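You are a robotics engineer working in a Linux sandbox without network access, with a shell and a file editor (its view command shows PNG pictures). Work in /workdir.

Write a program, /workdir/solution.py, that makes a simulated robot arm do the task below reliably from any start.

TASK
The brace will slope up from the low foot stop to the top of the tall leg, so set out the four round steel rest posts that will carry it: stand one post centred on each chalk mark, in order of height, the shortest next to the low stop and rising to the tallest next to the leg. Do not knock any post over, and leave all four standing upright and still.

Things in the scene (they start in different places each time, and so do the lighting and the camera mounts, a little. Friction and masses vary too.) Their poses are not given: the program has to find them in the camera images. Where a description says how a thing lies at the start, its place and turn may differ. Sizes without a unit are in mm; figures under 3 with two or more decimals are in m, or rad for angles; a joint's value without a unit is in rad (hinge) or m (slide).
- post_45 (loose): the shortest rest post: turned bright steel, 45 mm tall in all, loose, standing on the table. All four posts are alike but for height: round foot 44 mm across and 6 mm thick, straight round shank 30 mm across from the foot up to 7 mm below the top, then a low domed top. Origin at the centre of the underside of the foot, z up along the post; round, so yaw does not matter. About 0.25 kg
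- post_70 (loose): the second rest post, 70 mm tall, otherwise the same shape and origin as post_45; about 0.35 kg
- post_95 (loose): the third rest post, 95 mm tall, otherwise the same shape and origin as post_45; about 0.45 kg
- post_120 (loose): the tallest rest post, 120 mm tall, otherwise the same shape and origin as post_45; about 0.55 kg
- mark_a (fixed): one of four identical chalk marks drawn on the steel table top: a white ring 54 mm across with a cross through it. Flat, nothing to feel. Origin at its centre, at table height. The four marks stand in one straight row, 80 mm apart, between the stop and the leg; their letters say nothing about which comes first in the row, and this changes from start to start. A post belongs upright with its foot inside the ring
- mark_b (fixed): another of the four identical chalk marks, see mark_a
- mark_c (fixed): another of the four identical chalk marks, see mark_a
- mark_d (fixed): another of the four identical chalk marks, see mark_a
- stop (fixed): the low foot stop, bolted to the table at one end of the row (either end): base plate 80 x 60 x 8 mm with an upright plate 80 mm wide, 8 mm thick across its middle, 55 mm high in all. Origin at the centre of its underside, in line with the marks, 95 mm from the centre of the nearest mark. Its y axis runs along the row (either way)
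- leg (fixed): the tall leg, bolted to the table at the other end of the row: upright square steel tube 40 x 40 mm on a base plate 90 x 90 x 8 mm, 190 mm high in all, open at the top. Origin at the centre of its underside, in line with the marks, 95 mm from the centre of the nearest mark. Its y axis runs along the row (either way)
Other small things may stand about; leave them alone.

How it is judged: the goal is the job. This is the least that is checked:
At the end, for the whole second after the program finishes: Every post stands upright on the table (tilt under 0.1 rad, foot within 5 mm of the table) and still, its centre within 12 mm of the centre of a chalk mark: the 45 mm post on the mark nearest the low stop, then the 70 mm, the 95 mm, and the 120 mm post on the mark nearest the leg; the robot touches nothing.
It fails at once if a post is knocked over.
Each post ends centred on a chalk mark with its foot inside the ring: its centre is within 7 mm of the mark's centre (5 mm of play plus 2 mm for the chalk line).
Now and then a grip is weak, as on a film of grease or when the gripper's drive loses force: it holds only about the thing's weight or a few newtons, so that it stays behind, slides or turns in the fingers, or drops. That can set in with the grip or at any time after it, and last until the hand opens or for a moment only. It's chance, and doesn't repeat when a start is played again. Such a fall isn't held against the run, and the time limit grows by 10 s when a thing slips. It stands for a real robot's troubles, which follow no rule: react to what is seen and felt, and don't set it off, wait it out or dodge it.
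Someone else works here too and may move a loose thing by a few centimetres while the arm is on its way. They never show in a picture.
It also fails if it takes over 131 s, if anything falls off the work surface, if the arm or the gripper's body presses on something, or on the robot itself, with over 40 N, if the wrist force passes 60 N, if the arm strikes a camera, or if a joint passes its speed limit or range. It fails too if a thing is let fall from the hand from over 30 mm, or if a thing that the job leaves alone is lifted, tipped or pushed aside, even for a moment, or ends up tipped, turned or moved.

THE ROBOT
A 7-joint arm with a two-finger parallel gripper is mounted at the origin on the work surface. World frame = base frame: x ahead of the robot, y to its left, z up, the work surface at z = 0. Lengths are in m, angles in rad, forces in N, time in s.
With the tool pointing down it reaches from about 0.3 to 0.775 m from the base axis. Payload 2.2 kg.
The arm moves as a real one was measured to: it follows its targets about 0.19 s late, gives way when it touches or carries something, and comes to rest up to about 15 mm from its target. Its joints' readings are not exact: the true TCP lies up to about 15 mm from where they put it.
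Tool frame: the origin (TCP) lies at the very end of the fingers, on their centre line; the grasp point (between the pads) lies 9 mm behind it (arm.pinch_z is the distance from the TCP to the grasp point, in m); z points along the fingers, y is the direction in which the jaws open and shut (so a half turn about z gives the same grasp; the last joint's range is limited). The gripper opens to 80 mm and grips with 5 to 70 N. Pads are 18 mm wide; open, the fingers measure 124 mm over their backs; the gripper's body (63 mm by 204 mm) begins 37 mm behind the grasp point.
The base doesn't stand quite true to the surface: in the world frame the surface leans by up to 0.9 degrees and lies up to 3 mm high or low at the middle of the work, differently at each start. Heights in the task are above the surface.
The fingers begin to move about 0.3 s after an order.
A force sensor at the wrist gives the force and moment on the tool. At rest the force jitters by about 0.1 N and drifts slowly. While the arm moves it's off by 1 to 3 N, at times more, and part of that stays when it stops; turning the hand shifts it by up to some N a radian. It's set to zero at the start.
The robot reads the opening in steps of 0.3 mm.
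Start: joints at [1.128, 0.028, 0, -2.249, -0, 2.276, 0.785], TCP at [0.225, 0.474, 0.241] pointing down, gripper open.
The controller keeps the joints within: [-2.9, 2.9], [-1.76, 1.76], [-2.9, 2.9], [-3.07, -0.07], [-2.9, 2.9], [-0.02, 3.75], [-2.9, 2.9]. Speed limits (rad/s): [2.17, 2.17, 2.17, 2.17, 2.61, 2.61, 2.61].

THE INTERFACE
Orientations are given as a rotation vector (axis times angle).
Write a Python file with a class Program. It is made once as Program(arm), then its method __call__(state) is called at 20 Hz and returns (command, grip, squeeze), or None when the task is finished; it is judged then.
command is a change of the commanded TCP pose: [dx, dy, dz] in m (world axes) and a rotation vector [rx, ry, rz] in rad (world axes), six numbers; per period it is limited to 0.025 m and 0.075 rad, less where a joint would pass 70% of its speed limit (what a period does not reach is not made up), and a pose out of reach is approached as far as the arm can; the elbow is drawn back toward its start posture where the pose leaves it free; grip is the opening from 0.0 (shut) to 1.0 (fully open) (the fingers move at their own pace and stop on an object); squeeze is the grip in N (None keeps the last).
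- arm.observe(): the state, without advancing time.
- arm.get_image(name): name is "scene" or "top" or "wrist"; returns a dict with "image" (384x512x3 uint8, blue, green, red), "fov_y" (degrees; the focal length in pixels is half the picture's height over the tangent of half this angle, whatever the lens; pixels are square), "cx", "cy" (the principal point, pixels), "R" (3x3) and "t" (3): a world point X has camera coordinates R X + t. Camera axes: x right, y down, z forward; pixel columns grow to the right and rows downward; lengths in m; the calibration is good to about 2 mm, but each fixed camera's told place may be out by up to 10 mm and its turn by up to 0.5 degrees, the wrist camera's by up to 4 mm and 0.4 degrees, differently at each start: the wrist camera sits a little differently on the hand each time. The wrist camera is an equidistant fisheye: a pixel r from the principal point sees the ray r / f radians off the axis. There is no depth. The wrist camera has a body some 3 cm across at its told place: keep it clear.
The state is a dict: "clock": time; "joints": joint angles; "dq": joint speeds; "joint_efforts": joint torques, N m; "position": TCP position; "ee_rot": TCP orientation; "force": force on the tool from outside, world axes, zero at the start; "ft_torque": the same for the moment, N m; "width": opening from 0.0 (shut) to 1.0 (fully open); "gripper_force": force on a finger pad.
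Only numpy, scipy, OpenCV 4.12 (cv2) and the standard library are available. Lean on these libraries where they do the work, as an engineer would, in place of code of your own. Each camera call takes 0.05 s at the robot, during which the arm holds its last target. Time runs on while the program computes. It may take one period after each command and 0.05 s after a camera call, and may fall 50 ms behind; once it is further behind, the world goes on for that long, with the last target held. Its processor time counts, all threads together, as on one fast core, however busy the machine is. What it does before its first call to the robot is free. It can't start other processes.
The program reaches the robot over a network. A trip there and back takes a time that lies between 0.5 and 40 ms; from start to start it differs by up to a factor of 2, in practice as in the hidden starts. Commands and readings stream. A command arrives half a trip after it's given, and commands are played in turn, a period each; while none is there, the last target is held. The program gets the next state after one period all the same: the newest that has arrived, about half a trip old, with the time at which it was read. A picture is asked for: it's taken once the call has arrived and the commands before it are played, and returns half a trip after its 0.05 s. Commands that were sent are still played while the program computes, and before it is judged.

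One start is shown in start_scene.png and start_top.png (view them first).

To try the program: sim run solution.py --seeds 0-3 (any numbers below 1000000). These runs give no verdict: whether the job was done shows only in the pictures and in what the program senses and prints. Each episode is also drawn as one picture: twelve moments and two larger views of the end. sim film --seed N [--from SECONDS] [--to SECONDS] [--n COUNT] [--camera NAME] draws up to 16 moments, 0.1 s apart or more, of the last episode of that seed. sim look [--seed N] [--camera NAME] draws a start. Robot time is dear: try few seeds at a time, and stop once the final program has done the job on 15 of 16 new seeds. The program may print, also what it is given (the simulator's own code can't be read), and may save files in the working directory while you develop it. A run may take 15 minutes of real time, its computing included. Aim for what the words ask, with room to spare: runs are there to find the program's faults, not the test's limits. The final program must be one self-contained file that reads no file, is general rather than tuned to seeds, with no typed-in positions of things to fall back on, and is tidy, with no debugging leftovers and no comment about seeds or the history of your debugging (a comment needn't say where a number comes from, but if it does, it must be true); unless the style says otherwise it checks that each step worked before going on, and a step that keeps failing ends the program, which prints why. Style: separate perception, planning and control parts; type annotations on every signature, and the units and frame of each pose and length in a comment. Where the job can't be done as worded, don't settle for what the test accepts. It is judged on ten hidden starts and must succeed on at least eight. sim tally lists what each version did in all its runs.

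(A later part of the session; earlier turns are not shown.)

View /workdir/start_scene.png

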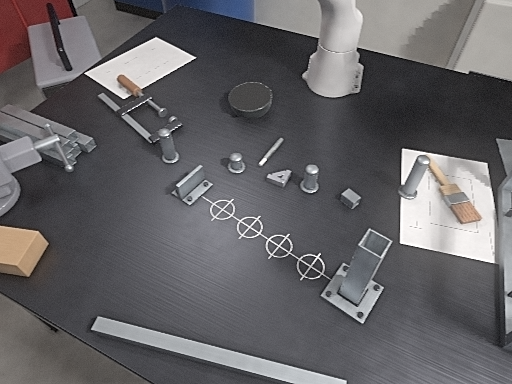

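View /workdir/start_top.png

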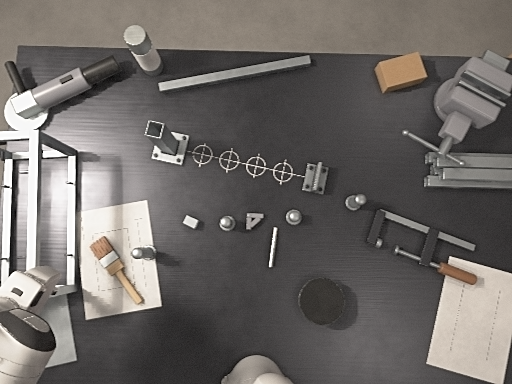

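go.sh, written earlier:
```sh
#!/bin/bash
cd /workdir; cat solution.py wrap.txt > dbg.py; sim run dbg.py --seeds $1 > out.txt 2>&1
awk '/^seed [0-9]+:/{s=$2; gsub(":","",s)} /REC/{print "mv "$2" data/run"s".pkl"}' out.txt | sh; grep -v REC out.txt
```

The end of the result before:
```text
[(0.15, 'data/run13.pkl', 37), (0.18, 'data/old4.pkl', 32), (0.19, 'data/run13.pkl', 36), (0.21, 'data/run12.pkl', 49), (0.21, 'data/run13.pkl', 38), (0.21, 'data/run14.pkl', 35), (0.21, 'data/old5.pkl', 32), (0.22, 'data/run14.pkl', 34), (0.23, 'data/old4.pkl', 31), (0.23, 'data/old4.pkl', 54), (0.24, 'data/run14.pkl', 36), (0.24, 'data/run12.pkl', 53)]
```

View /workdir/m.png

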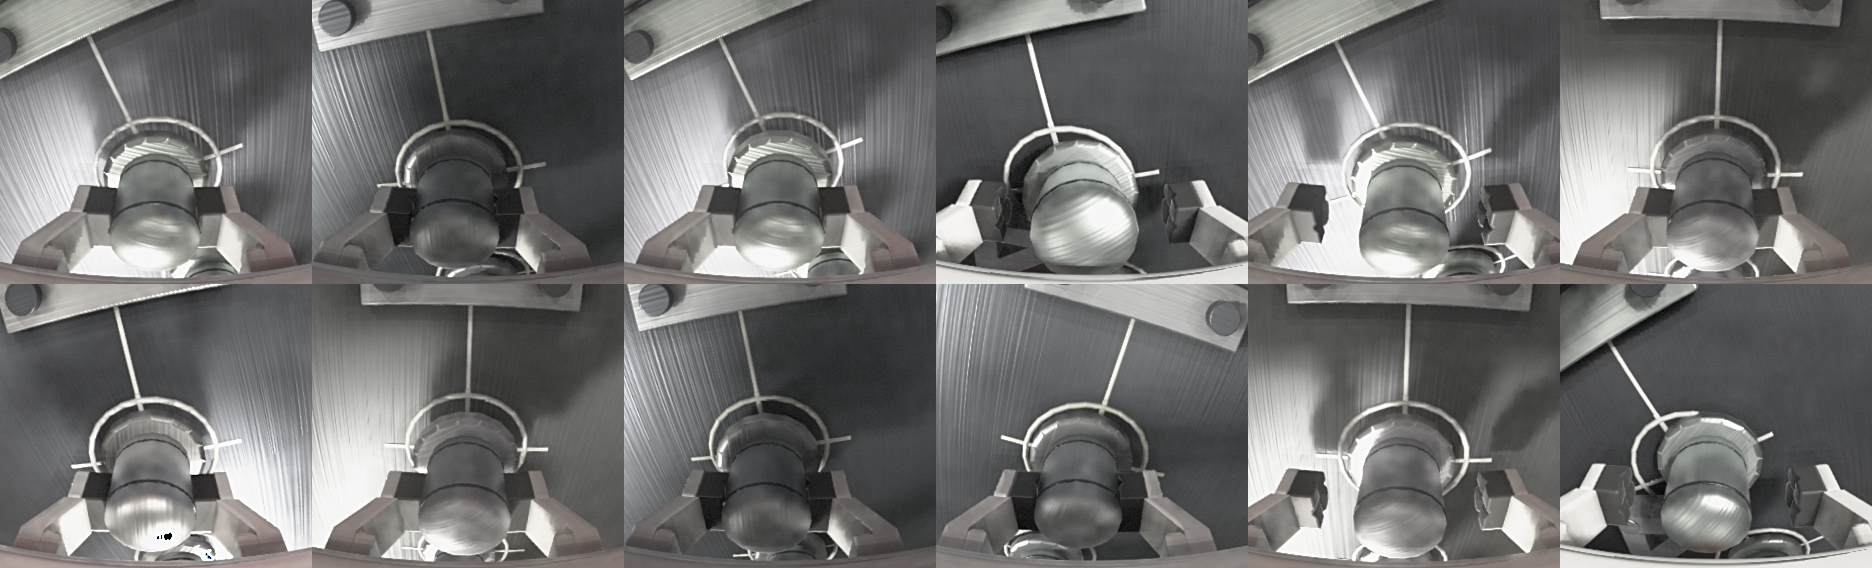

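```bash
cd /workdir && cat -n solution.py | sed -n 1,480p
```

```bash
cd /workdir && cat -n solution.py | sed -n 481,800p
```

```bash
cd /workdir && cat -n solution.py | sed -n '801,$p'; cat go.sh wrap.txt sm.py
```

```text
     1	"""Stand four rest posts on their chalk marks, shortest at the stop and tallest at the leg.
     2	
     3	Units are metres, radians, newtons and seconds. "World" is the base frame as the joint readings
     4	and the wrist camera report it; "tool" has its origin at the TCP, z along the fingers, y along the
     5	jaws' travel and the wrist camera on its +x side. A yaw is the world heading of the tool's x axis.
     6	"""
     7	from __future__ import annotations
     8	
     9	from collections import deque
    10	from dataclasses import dataclass, field, replace
    11	from itertools import permutations
    12	from typing import Any, Callable, Generator, Optional, Sequence
    13	
    14	import cv2
    15	import numpy as np
    16	from scipy import ndimage
    17	from scipy.optimize import differential_evolution, linear_sum_assignment
    18	from scipy.spatial.transform import Rotation
    19	
    20	cv2.setNumThreads(1)
    21	
    22	Array = np.ndarray
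    23	State = dict[str, Any]
    24	
    25	# Sizes of the things, m.
    26	HEIGHTS = (0.045, 0.070, 0.095, 0.120)  # a post's index is also that of its mark, counted from the stop
    27	FOOT_R, FOOT_H, SHANK_R, DOME_H = 0.022, 0.006, 0.015, 0.007
    28	LOW_GROOVE, HIGH_GROOVE = 0.0113, 0.0102  # dark lines turned round each post: above its foot, below its top
    29	RIM_H = 0.0035  # where the edge of the chamfered foot shows
    30	RING_R, PITCH, END_GAP = 0.027, 0.080, 0.095
    31	LEG_H, LEG_HALF, LEG_PLATE_HALF, PLATE_H = 0.190, 0.020, 0.045, 0.008
    32	STOP_H, STOP_HALF_WIDTH, STOP_HALF_LENGTH, STOP_HALF_THICK = 0.055, 0.040, 0.030, 0.004
    33	MAX_OPENING, PAD_CENTRE = 0.080, 0.009  # of the fingers; the pads' centre lies behind the TCP
    34	UP = np.array([0.0, 0.0, 1.0])
    35	
    36	
    37	def unit(v: Array) -> Array:
    38	    """Vectors along the last axis, scaled to length one."""
    39	    return v / (np.sqrt((v * v).sum(-1, keepdims=True)) + 1e-12)
    40	
    41	
    42	def heading(angle: Array | float) -> Array:
    43	    """Horizontal unit vectors (..., 3) at the given world headings, rad."""
    44	    return np.stack([np.cos(angle), np.sin(angle), np.zeros_like(angle)], -1)
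    45	
    46	
    47	def base_turn(point: Array) -> Rotation:
    48	    """The turn about the base axis that faces a world point, m."""
    49	    return Rotation.from_euler("z", np.arctan2(point[1], point[0]))
    50	
    51	
    52	def grid(centre: Array, reach: Sequence[float], step: float) -> Array:
    53	    """Horizontal lattice (rows, columns, 3) about a world point; reach in x and y and step in m."""
    54	    x, y = (np.arange(-round(r / step), round(r / step) + 1) * step for r in reach)
    55	    return centre + np.stack(np.meshgrid(x, y, [0.0], indexing="ij"), -1)[:, :, 0]
    56	
    57	
    58	def maximise(score: Callable[[Array], Array], start: Array, reach: Sequence[float],
    59	             rounds: int = 20) -> tuple[Array, float]:
    60	    """Best parameters within start +- reach, and their score; score maps (n, k) to (n,)."""
    61	    result = differential_evolution(
    62	        lambda p: -score(p.T), list(zip(start - reach, start + reach)), x0=start, popsize=12,
    63	        maxiter=rounds, tol=0, mutation=(0.4, 0.8), recombination=0.9, polish=False,
    64	        vectorized=True, updating="deferred", rng=0)
    65	    return result.x, -float(result.fun)
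    66	
    67	
    68	# ---------------------------------------------------------------------------------------------
    69	# Perception
    70	# ---------------------------------------------------------------------------------------------
    71	
    72	@dataclass
    73	class Post:
    74	    """A post's pose in the world."""
    75	    foot: Array  # centre of the foot's underside, m
    76	    axis: Array = field(default_factory=UP.copy)  # unit vector from foot to top
    77	    score: float = 0.0  # how well its outline matched the picture, at most 1
    78	
    79	
    80	@dataclass
    81	class Row:
    82	    """The row of marks in the world."""
    83	    centre: Array  # midway between the middle marks, on the table, m
    84	    angle: float  # heading from the stop to the leg, rad
    85	
    86	    def at(self, along: Array | float, across: Array | float = 0.0, up: Array | float = 0.0) -> Array:
    87	        """World points (..., 3) from offsets to the row's centre, m."""
    88	        offsets = np.stack(np.broadcast_arrays(along, across, up), -1)
    89	        return self.centre + offsets @ Rotation.from_euler("z", self.angle).as_matrix().T
    90	
    91	    def mark(self, index: int) -> Array:
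    92	        """World centre of a mark, m."""
    93	        return self.at((index - 1.5) * PITCH)
    94	
    95	
    96	END = 1.5 * PITCH + END_GAP  # from the row's centre to the stop or the leg, m
    97	
    98	
    99	def gradients(gray: Array) -> list[Array]:
   100	    """Slopes of a picture to the right and downward, gray levels per pixel."""
   101	    return [cv2.Scharr(gray, cv2.CV_32F, dx, 1 - dx, scale=1 / 32) for dx in (1, 0)]
   102	
   103	
   104	def wipe(gray: Array, size: int) -> Array:
   105	    """A picture without its light lines that are thinner than size, pixels."""
   106	    return cv2.morphologyEx(gray, cv2.MORPH_OPEN, cv2.getStructuringElement(cv2.MORPH_ELLIPSE, (size, size)))
   107	
   108	
   109	class View:
   110	    """One picture with its camera model and the edge and chalk responses computed from it."""
   111	
   112	    def __init__(self, shot: dict[str, Any], hand: Optional[State] = None) -> None:
   113	        """hand is the arm's state for a wrist (fisheye) picture and None for a fixed camera."""
   114	        self.gray = cv2.cvtColor(shot["image"], cv2.COLOR_BGR2GRAY).astype(np.float32)
   115	        self.fisheye = hand is not None
   116	        self.focal = self.gray.shape[0] / 2 / np.tan(np.radians(shot["fov_y"]) / 2)  # pixels
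   117	        self.principal = np.array([shot["cx"], shot["cy"]], np.float32)
   118	        self.rotation = np.asarray(shot["R"], float)  # world to camera
   119	        self.origin = -self.rotation.T @ np.asarray(shot["t"], float)  # camera centre, world, m
   120	        self.free = np.ones_like(self.gray) if hand is None else self._not_hand(hand)
   121	
   122	        smooth = cv2.GaussianBlur(self.gray, (0, 0), 0.8 if self.fisheye else 0.6)
   123	        line = max(3, int(self.focal * 0.0045 / self.origin[2]) | 1)  # just wider than a chalk line, pixels
   124	        wiped = wipe(smooth, line)
   125	        self.contrast = np.hypot(*gradients(wipe(smooth, line + 4) if self.fisheye else wiped))  # of everything but chalk, gray levels per pixel
   126	        gx, gy = gradients(wiped if self.fisheye else smooth)  # from afar, wiping would take the feet too
   127	        slope = np.hypot(gx, gy) + 1e-6
   128	        shading = np.hypot(*gradients(cv2.GaussianBlur(wiped, (0, 0), 3.0))) if self.fisheye else 0.0
   129	        strongest = cv2.dilate(np.maximum(np.hypot(*gradients(smooth)), slope), None)
   130	        # Edge direction as a doubled angle, so that light-on-dark and dark-on-light count alike.
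   131	        direction = np.dstack([gy * gy - gx * gx, -2 * gx * gy]) * (self.free / slope ** 2)[..., None]
   132	
   133	        def edges(discount: float, floor: float, blur: float) -> Array:
   134	            """Directions weighted by edge strength, less a share of the soft shading; blur in pixels."""
   135	            strength = np.maximum(slope - discount * shading, 0) / (strongest + floor)
   136	            return cv2.GaussianBlur(direction * strength[..., None], (0, 0), blur)
   137	
   138	        spread = max(1.3, 0.3 * line) if self.fisheye else 0.6
   139	        self.sharp_edges = edges(1.3, 1.5, 0.9)  # for measuring: the domes' shading must not count
   140	        self.wide_edges = edges(0.7, 3.0, spread) * np.hypot(spread, 1.0) / np.hypot(1.3, 1.0)  # for searching
   141	        colour = cv2.GaussianBlur(shot["image"].astype(np.float32), (0, 0), line if self.fisheye else 1.0)
   142	        self.steel = (np.clip((colour.min(2) - 35) / 35, 0, 1)  # 1 where light and gray, like a dome
   143	                      * np.clip((50 - np.ptp(colour, axis=2)) / 20, 0, 1))
   144	
   145	        box = np.ones((line + 2, line + 2), np.uint8)
   146	        ridge = cv2.morphologyEx(smooth, cv2.MORPH_TOPHAT, box)
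   147	        chalk = self.free * ridge / (cv2.dilate(ridge, box) + 20.0)
   148	        self.chalk = chalk - cv2.blur(chalk, (2 * line + 5, 2 * line + 5))
   149	
   150	    def project(self, points: Array) -> Array:
   151	        """Pixels (..., 2) of world points (..., 3), m."""
   152	        local = ((points - self.origin).reshape(-1, 3) @ self.rotation.T).astype(np.float32)
   153	        if self.fisheye:
   154	            off_axis = np.hypot(local[:, 0], local[:, 1]) + 1e-9
   155	            scale = np.arctan2(off_axis, local[:, 2]) / off_axis
   156	        else:
   157	            scale = 1 / np.maximum(local[:, 2], 1e-3)
   158	        pixels = local[:, :2] * (scale * np.float32(self.focal))[:, None] + self.principal
   159	        return pixels.reshape(*points.shape[:-1], 2)
   160	
   161	    def sample(self, layer: Array, points: Array) -> Array:
   162	        """Values of a picture-sized layer at world points (n, m, 3), m; zero outside the picture."""
   163	        return cv2.remap(layer, self.project(points), None, cv2.INTER_LINEAR)
   164	
   165	    def edge_match(self, points: Array, tangents: Array, wide: bool = False) -> Array:
   166	        """Agreement (n, m), -1 to 1, of the picture's edges with world curve points (m) and tangents."""
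   167	        pixels = self.project(points)
   168	        du, dv = np.moveaxis(self.project(points + 1e-3 * tangents) - pixels, -1, 0)
   169	        seen = cv2.remap(self.wide_edges if wide else self.sharp_edges, pixels, None, cv2.INTER_LINEAR)
   170	        return (seen[..., 0] * (du * du - dv * dv) + seen[..., 1] * 2 * du * dv) / (du * du + dv * dv + 1e-12)
   171	
   172	    def shows(self, point: Array) -> bool:
   173	        """Whether a world point (m) is inside the picture and not behind the hand."""
   174	        return bool(self.sample(self.free, point[None, None]) > 0.5)
   175	
   176	    def align(self, seen: Row, true: Row) -> None:
   177	        """Correct the camera's told pose so that the row it saw falls on the true one."""
   178	        turn = Rotation.from_euler("z", (true.angle - seen.angle + np.pi / 2) % np.pi - np.pi / 2)
   179	        self.origin = true.centre + turn.apply(self.origin - seen.centre)
   180	        self.rotation = self.rotation @ turn.as_matrix().T
   181	
   182	    def _not_hand(self, hand: State) -> Array:
   183	        """Layer that is 0 where the fingers or the gripper's body fill the picture, else 1."""
   184	        tool = Rotation.from_rotvec(hand["ee_rot"])
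   185	        half = hand["width"] * MAX_OPENING / 2
   186	        free = np.ones_like(self.gray)
   187	        for side in (-1, 1):  # finger corners, tool frame, m
   188	            corners = [(x, side * (half + y), z) for x in (-0.011, 0.011)
   189	                       for y, z in ((0.002, -0.004), (0.012, -0.004), (0.028, -0.045), (0.007, -0.045))]
   190	            pixels = self.project(hand["position"] + tool.apply(corners))
   191	            cv2.fillConvexPoly(free, cv2.convexHull(pixels.astype(np.int32)), 0)
   192	        sweep = np.linspace(-0.2, 0.2, 41)  # the body's near edge and a line behind it, tool frame, m
   193	        rim = [(0.012, y, -0.048) for y in sweep] + [(0.018, y, -0.085) for y in sweep[::-1]]
   194	        cv2.fillPoly(free, [self.project(hand["position"] + tool.apply(rim)).astype(np.int32)], 0)
   195	        return free
   196	
   197	
   198	def post_outline(feet: Array, axis: Array, height: float, eye: Array, count: int) -> tuple[Array, Array, Array]:
   199	    """Points (n, m, 3), tangents and weights of the outlines of n posts seen from eye; world, m.
   200	
   201	    The first 2 * count points lie on the foot's rim and the next count on the dome."""
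   202	    axis = np.broadcast_to(axis, feet.shape)
   203	    eye_up = ((eye - feet) * axis).sum(-1, keepdims=True)
   204	    sideways = eye - feet - eye_up * axis
   205	    eye_out = np.linalg.norm(sideways, axis=-1, keepdims=True) + 1e-6
   206	    towards = sideways / eye_out
   207	    frame = np.stack([towards, np.cross(axis, towards), axis], 1)  # post frame: x towards the eye
   208	    shoulder = height - DOME_H
   209	    turn = (np.arange(2 * count) + 0.5) * np.pi / count
   210	    cos, sin = np.cos(turn), np.sin(turn)
   211	    zeros = np.zeros_like(eye_out)
   212	
   213	    def curve(*parts: Array | float) -> Array:
   214	        return np.stack(np.broadcast_arrays(zeros, *parts)[1:], -1)
   215	
   216	    # The foot shows as its rim, less what the shank hides.
   217	    rim = curve(FOOT_R * cos, FOOT_R * sin, RIM_H, -sin, cos, 0.0, 0.6)
   218	    sight_x, sight_y = eye_out - rim[..., 0], -rim[..., 1]
   219	    nearest = -(rim[..., 0] * sight_x + rim[..., 1] * sight_y) / (sight_x ** 2 + sight_y ** 2)
   220	    nearest = np.clip(nearest, 0, shoulder / np.maximum(eye_up, shoulder))
   221	    rim[..., 6] *= np.hypot(rim[..., 0] + nearest * sight_x, rim[..., 1] + nearest * sight_y) > SHANK_R
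   222	
   223	    # The root of the shank and the grooves show on the near side; the grooves are the surest lines of all.
   224	    c, s = cos[cos > 0.2], sin[cos > 0.2]
   225	    bands = [curve(SHANK_R * c, SHANK_R * s, level, -s, c, 0.0, weight * (c * eye_out > SHANK_R))
   226	             for level, weight in ((FOOT_H, 0.5), (LOW_GROOVE, 1.5), (height - HIGH_GROOVE, 1.5))]
   227	
   228	    # The dome shows as the far side of a flattened ball.
   229	    out, up = SHANK_R * (eye_up - shoulder), DOME_H * eye_out
   230	    out, up = SHANK_R * out / np.hypot(out, up), DOME_H * up / np.hypot(out, up)
   231	    c, s = cos[cos < 0], sin[cos < 0]
   232	    dome = curve(out * c, SHANK_R * s, shoulder - up * c, -out * s, SHANK_R * c, up * s, 1.0)
   233	
   234	    # The sides of the shank count for less the more steeply they are seen.
   235	    graze = np.minimum(SHANK_R / eye_out, 1.0)
   236	    levels = np.linspace(FOOT_H, shoulder, count // 2 + 2)[1:-1]
   237	    weight = 0.6 * np.clip((eye_out - SHANK_R) / np.abs(eye_up) * shoulder / SHANK_R, 0, 1)
   238	    sides = [curve(SHANK_R * graze, side * SHANK_R * np.sqrt(1 - graze ** 2), levels, 0.0, 0.0, 1.0, weight)
   239	             for side in (-1, 1)]
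   240	    parts = np.concatenate([rim, dome, *bands, *sides], 1)
   241	    return feet[:, None] + parts[..., :3] @ frame, unit(parts[..., 3:6]) @ frame, parts[..., 6]
   242	
   243	
   244	def post_likeness(view: View, feet: Array, height: float, axis: Array = UP) -> Array:
   245	    """How much a picture looks like posts at feet (n, 3) (world, m): foot and dome must both be there."""
< truncated lines 246-250 >
...                        for part in (slice(None), slice(2 * count), slice(2 * count, 3 * count)))
   251	    return np.cbrt(whole * rim * dome) * view.sample(view.steel, (feet + (height - DOME_H / 2) * axis)[:, None])[:, 0]
   252	
   253	
   254	def post_sharpness(view: View, feet: Array, height: float, axis: Array) -> Array:
   255	    """How exactly the outlines of posts at feet (n, 3) (world, m) lie on a close-up's sharp edges."""
   256	    points, tangents, weights = post_outline(feet, axis, height, view.origin, 24)
   257	    return (view.edge_match(points, tangents) * weights).sum(1) / weights.sum(1)
   258	
   259	
   260	def fit_post(view: View, index: int, start: Post, close: bool = True) -> Post:
   261	    """Refine a post's place and lean by a few millimetres and degrees; its height only in a close-up."""
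   262	    height = HEIGHTS[index]
   263	    frame = Rotation.align_vectors(start.axis, UP)[0].as_matrix().T
   264	
   265	    def poses(p: Array) -> tuple[Array, Array]:
   266	        """Feet and axes from the shift of the middle (3, m) and the lean (2, rad) in the post's frame."""
   267	        axes = unit(np.c_[p[:, 3:], np.ones(len(p))]) @ frame
   268	        return start.foot + p[:, :3] @ frame + (start.axis - axes) * height / 2, axes
   269	
   270	    def score(p: Array) -> Array:
   271	        feet, axes = poses(p)
   272	        return (post_sharpness if close else post_likeness)(view, feet, height, axes)
   273	
   274	    reach = (0.005, 0.005, 0.006, 0.05, 0.05) if close else (0.005, 0.005, 1e-4, 0.03, 0.03)
   275	    best, value = maximise(score, np.zeros(5), reach, 24 if close else 12)
   276	    feet, axes = poses(best[None])
   277	    return Post(feet[0], axes[0], value)
   278	
   279	
   280	def mark_outline(count: int) -> Array:
   281	    """Points on the ring and the cross of a mark as (along, across) the row, m."""
   282	    arm = np.linspace(-1.3, 1.3, count // 3) * RING_R
   283	    ring = RING_R * heading(np.arange(count) * 2 * np.pi / count)[:, :2]
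   284	    return np.vstack([ring, np.c_[arm, 0 * arm], np.c_[0 * arm, arm]])
   285	
   286	
   287	def chalk_score(view: View, poses: Array, outline: Array) -> Array:
   288	    """Mean chalk response on an outline (m, 2) laid at poses (n, 4): world x, y, z (m), heading (rad)."""
   289	    along, across = heading(poses[:, 3:]), heading(poses[:, 3:] + np.pi / 2)
   290	    points = poses[:, None, :3] + outline[:, :1] * along + outline[:, 1:] * across
   291	    return view.sample(view.chalk, points).mean(1)
   292	
   293	
   294	def row_outline(count: int) -> Array:
   295	    """Points on all four marks as (along, across) from the row's centre, m."""
   296	    return np.vstack([mark_outline(count) + [(i - 1.5) * PITCH, 0] for i in range(4)])
   297	
   298	
   299	SHIFT = 0.066  # how far from its last place a post is sought, m
   300	WORK_CENTRE, WORK_REACH = np.array([0.53, 0.0, 0.0]), (0.26, 0.50)  # the searched area, world, m
   301	
   302	
   303	def find_row(view: View) -> tuple[Row, float]:
   304	    """Search a picture for the four marks; which way the row points is left open."""
   305	    step = 0.002
   306	    cells = grid(WORK_CENTRE, (WORK_REACH[0] + 0.1, WORK_REACH[1]), step)
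   307	    plan = view.sample(view.chalk, cells)
   308	    stencil = np.zeros((41, 41), np.float32)
   309	    cv2.circle(stencil, (20 * 16, 20 * 16), round(RING_R / step * 16), 1.0, 1, shift=4)
   310	    rings = cv2.filter2D(plan, -1, stencil / stencil.sum())
   311	    peaks = (rings == ndimage.maximum_filter(rings, 15))
   312	    centres = cells[peaks][np.argsort(-rings[peaks])[:12]]
   313	    poses = np.array([[*(centre - (i - 1.5) * PITCH * heading(angle)), angle] for centre in centres
   314	                      for i in range(4) for angle in np.arange(0, np.pi, 0.02)])
   315	    outline = row_outline(18)
   316	    best = poses[np.argmax(chalk_score(view, poses, outline))]
   317	    return fit_row(view, Row(best[:3], best[3]), (0.005, 0.005, 1e-4, 0.04))
   318	
   319	
   320	def fit_row(view: View, row: Row, reach: Sequence[float]) -> tuple[Row, float]:
   321	    """Refine a row within reach: world x, y, z (m) and heading (rad)."""
   322	    outline = row_outline(36)
   323	    pose, score = maximise(lambda p: chalk_score(view, p, outline), np.r_[row.centre, row.angle], reach, 30)
   324	    return Row(pose[:3], pose[3]), score
   325	
   326	
   327	def refind_row(view: View, row: Row) -> tuple[Row, float]:
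   328	    """Measure a roughly known row in a wrist picture."""
   329	    cells = grid(row.centre, (0.034, 0.034), 0.002).reshape(-1, 3)
   330	    poses = np.c_[cells, np.full(len(cells), row.angle)]
   331	    start = cells[np.argmax(chalk_score(view, poses, row_outline(18)))]
   332	    return fit_row(view, Row(start, row.angle), (0.008, 0.008, 0.018, 0.04))
   333	
   334	
   335	def ends_score(view: View, row: Row) -> float:
   336	    """How well a picture shows the stop at the start of the row and the leg at its end."""
   337	    boxes = ((END, LEG_PLATE_HALF, LEG_PLATE_HALF, PLATE_H), (END, LEG_HALF, LEG_HALF, LEG_H),
   338	             (-END, STOP_HALF_LENGTH, STOP_HALF_WIDTH, PLATE_H), (-END, STOP_HALF_THICK, STOP_HALF_WIDTH, STOP_H))
   339	    share = np.linspace(0.1, 0.9, 8)[:, None, None]
   340	    points, tangents = [], []
   341	    for middle, along, across, top in boxes:
   342	        corners = row.at(middle + along * np.array([1, 1, -1, -1]), across * np.array([1, -1, -1, 1]), top)
   343	        sides = np.roll(corners, -1, 0) - corners
   344	        points.append((corners + share * sides).reshape(-1, 3))
   345	        tangents.append(np.tile(unit(sides), (len(share), 1)))
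   346	    shifts = grid(np.zeros(3), (0.004, 0.004), 0.002).reshape(-1, 1, 3)
   347	    return float(sum(view.edge_match(p + shifts, t, wide=True).mean(1).max() for p, t in zip(points, tangents)))
   348	
   349	
   350	def fit_mark(view: View, row: Row, index: int) -> tuple[Array, float]:
   351	    """World centre (m) of one mark measured from close by, and the score of the match."""
   352	    outline = mark_outline(72)
   353	    cells = grid(row.mark(index), (0.016, 0.016), 0.001).reshape(-1, 3)
   354	    poses = np.c_[cells, np.full(len(cells), row.angle)]
   355	    start = poses[np.argmax(chalk_score(view, poses, outline))]
   356	    pose, score = maximise(lambda p: chalk_score(view, p, outline), start, (0.006, 0.006, 0.008, 0.04), 30)
   357	    return pose[:3], score
   358	
   359	
   360	def find_posts(fixed: Sequence[View], close: Sequence[View], table: float, known: dict[int, Post]) -> list[Post]:
   361	    """Search the work area (world height table, m) for the standing posts that are not known, by height.
   362	
   363	    The fixed cameras' pictures are older than the wrist's, so a post may have been moved in between."""
   364	    step = 0.004
   365	    cells = grid(WORK_CENTRE + table * UP, WORK_REACH, step)
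   366	
   367	    def evidence(views: Sequence[View]) -> Array:
   368	        """Likeness per height and cell, averaged over the pictures that show the cell well."""
   369	        total, witnesses = np.zeros((len(HEIGHTS), *cells.shape[:2])), np.zeros(cells.shape[:2])
   370	        for view in views:
   371	            shown = view.sample(view.free, cells) > 0.5
   372	            if view.fisheye:
   373	                shown &= np.linalg.norm(cells[..., :2] - view.origin[:2], axis=-1) < 0.33
   374	            witnesses += shown
   375	            shown &= ndimage.maximum_filter(view.sample(view.contrast, cells), 9) > 4  # skip the bare table
   376	            for height, layer in zip(HEIGHTS, total):
   377	                scores = np.zeros(shown.shape)
   378	                scores[shown] = post_likeness(view, cells[shown], height)
   379	                layer += ndimage.maximum_filter(scores, 3)  # the cameras disagree by about a cell
   380	        return total / np.maximum(witnesses, 1)
   381	
   382	    earlier, later = evidence(fixed), evidence(close)
   383	    moved = 0.7 * ndimage.maximum_filter(earlier, (1, 21, 21))
   384	    total = ndimage.gaussian_filter(later + np.maximum(earlier, moved), (0, 0.7, 0.7))
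   385	    for post in known.values():
   386	        total[:, np.linalg.norm(cells[..., :2] - post.foot[:2], axis=-1) < 2 * FOOT_R] = 0
   387	    best = total.max(0)
   388	    peaks = np.argwhere(best == ndimage.maximum_filter(best, 21))
   389	    peaks = peaks[np.argsort(-best[tuple(peaks.T)])[:8]]
   390	    sought = [index for index in range(len(HEIGHTS)) if index not in known]
   391	    matches = ndimage.maximum_filter(total, (1, 5, 5))[:, peaks[:, 0], peaks[:, 1]][sought]
   392	    found = {sought[i]: Post(cells[tuple(peaks[j])], score=matches[i, j]) for i, j in zip(*linear_sum_assignment(-matches))}
   393	    return [{**known, **found}[index] for index in range(len(HEIGHTS))]
   394	
   395	
   396	def fit_standing(view: View, index: int, last: Post, table: float, others: Sequence[Post]) -> Post:
   397	    """Find a standing post within some centimetres of where it was last seen, keeping off the other posts.
   398	
   399	    table is the surface's world height (m) at the row; a close-up also measures it at the post."""
   400	    close = view.origin[2] - table - HEIGHTS[index] < 0.135
   401	    levels = table + np.linspace(-0.012, 0.012, 5) if close else last.foot[2:]
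   402	    cells = np.vstack([grid(np.r_[last.foot[:2], level], (SHIFT, SHIFT), 0.003).reshape(-1, 3) for level in levels])
   403	    for other in others:
   404	        cells = cells[np.linalg.norm(cells[:, :2] - other.foot[:2], axis=1) > 1.5 * FOOT_R]
   405	    best = cells[np.argmax(post_likeness(view, cells, HEIGHTS[index], last.axis))]
   406	    sight = unit(view.origin - best)
   407	    starts = [best - 0.005 * sight, best + 0.005 * sight, last.foot] if close else [best]
   408	    post = max((fit_post(view, index, Post(start, last.axis), close) for start in starts), key=lambda fit: fit.score)
   409	    likeness = float(post_likeness(view, post.foot[None], HEIGHTS[index], post.axis)[0])
   410	    return replace(post, score=(post.score + likeness) / 2)
   411	
   412	
   413	def fit_held(view: View, index: int, expected: Post, hand: State) -> Post:
   414	    """Measure the post in the fingers, where it may have slid down or swung about the jaw axis."""
   415	    jaw_axis = Rotation.from_rotvec(hand["ee_rot"]).apply([0, 1, 0])
   416	    pivot = expected.foot + expected.axis * ((hand["position"] - expected.foot) @ expected.axis + PAD_CENTRE)
   417	    shift, slide, swing = (a.reshape(-1, 1) for a in np.meshgrid(
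   418	        np.arange(-0.006, 0.007, 0.003), np.arange(-0.004, 0.026, 0.002), np.arange(-0.24, 0.25, 0.02)))
   419	    turns = Rotation.from_rotvec(swing * jaw_axis)
   420	    axes = turns.apply(expected.axis)
   421	    feet = pivot + turns.apply(expected.foot - pivot) + shift * np.cross(jaw_axis, axes) - slide * axes
   422	    best = np.argmax(post_likeness(view, feet, HEIGHTS[index], axes))
   423	    steady, slipped = (fit_post(view, index, start) for start in (expected, Post(feet[best], axes[best])))
   424	    return slipped if slipped.score > 1.1 * steady.score else steady
   425	
   426	
   427	def standing_miss(view: View, post: Post, mark: Array) -> float:
   428	    """Distance (m) from a mark's world centre to a standing post, free of the picture's depth error."""
   429	    sight = post.foot - view.origin
   430	    return float(np.linalg.norm(view.origin + sight * (mark[2] - view.origin[2]) / sight[2] - mark))
   431	
   432	
   433	class Clutter:
   434	    """Plan of the table that marks whatever is neither bare table, chalk nor a post."""
   435	    STEP = 0.003  # m
   436	
   437	    def __init__(self, table: float) -> None:
   438	        """table is the surface's world height, m."""
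   439	        self.cells = grid(WORK_CENTRE + (table + 0.01) * UP, np.add(WORK_REACH, 0.1), self.STEP)
   440	        self.taken = np.zeros(self.cells.shape[:2], bool)
   441	        self.gaps = np.zeros(self.taken.shape)  # distance to the nearest clutter, m
   442	
   443	    def update(self, view: View, posts: Sequence[Post], row: Row) -> None:
   444	        """Redraw the plan from a picture; from the wrist, only the part that is seen steeply from above."""
   445	        clear = view.free.copy()
   446	        for post, height in zip(posts, HEIGHTS):
   447	            outline = post_outline(post.foot[None], post.axis, height, view.origin, 12)[0]
   448	            hull = cv2.convexHull(view.project(outline)[0].round().astype(np.int32))
   449	            cv2.fillConvexPoly(clear, hull, 0)
   450	            cv2.polylines(clear, [hull], True, 0, 11 if view.fisheye else 5)
   451	        seen = view.sample(clear, self.cells) > 0.99
   452	        if view.fisheye:
   453	            seen &= np.linalg.norm(self.cells[..., :2] - view.origin[:2], axis=-1) < 0.20
   454	            edges = view.sample(cv2.dilate(view.contrast, None), self.cells) > 6
   455	            for index in range(len(HEIGHTS)):  # where chalk lines cross, they are too thick to be wiped out
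   456	                for along, across in ((0, 0), (RING_R, 0), (-RING_R, 0), (0, RING_R), (0, -RING_R)):
   457	                    crossing = row.at((index - 1.5) * PITCH + along, across)
   458	                    edges[edges] = np.linalg.norm(self.cells[edges][:, :2] - crossing[:2], axis=-1) > 0.008
   459	        else:  # from afar, chalk cannot be told from clutter
   460	            along, across = (np.abs((self.cells - row.centre) @ heading(row.angle + turn)) for turn in (0, np.pi / 2))
   461	            edges = (view.sample(view.contrast, self.cells) > 8) & ((along > 2 * PITCH) | (across > 1.4 * RING_R))
   462	        blobs = ndimage.binary_opening(ndimage.binary_closing(edges & seen, iterations=2), np.ones((3, 3)))
   463	        self.taken[seen] = blobs[seen]
   464	        self.gaps = ndimage.distance_transform_edt(~self.taken) * self.STEP
   465	
   466	    def gap(self, points: Array) -> Array:
   467	        """Distance (m) from world points (..., 2 or 3) to the nearest clutter."""
   468	        index = (points[..., :2] - self.cells[0, 0, :2]) / self.STEP
   469	        return ndimage.map_coordinates(self.gaps, np.moveaxis(index, -1, 0), order=1)
   470	
   471	
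   472	# ---------------------------------------------------------------------------------------------
   473	# Planning
   474	# ---------------------------------------------------------------------------------------------
   475	
   476	OPENING = 0.060  # of the fingers round a post, m
   477	GRIP_DEPTH = 0.030  # of the TCP below a post's top, m
   478	# Heights of a carried foot, m. The lower, the likelier a dropped post stays up, as long as it falls clear of
   479	# the fingertips; the lowest is for routes over bare table only.
   480	CARRY_HEIGHTS = (0.037, 0.048, 0.085, 0.145, 0.215)
```

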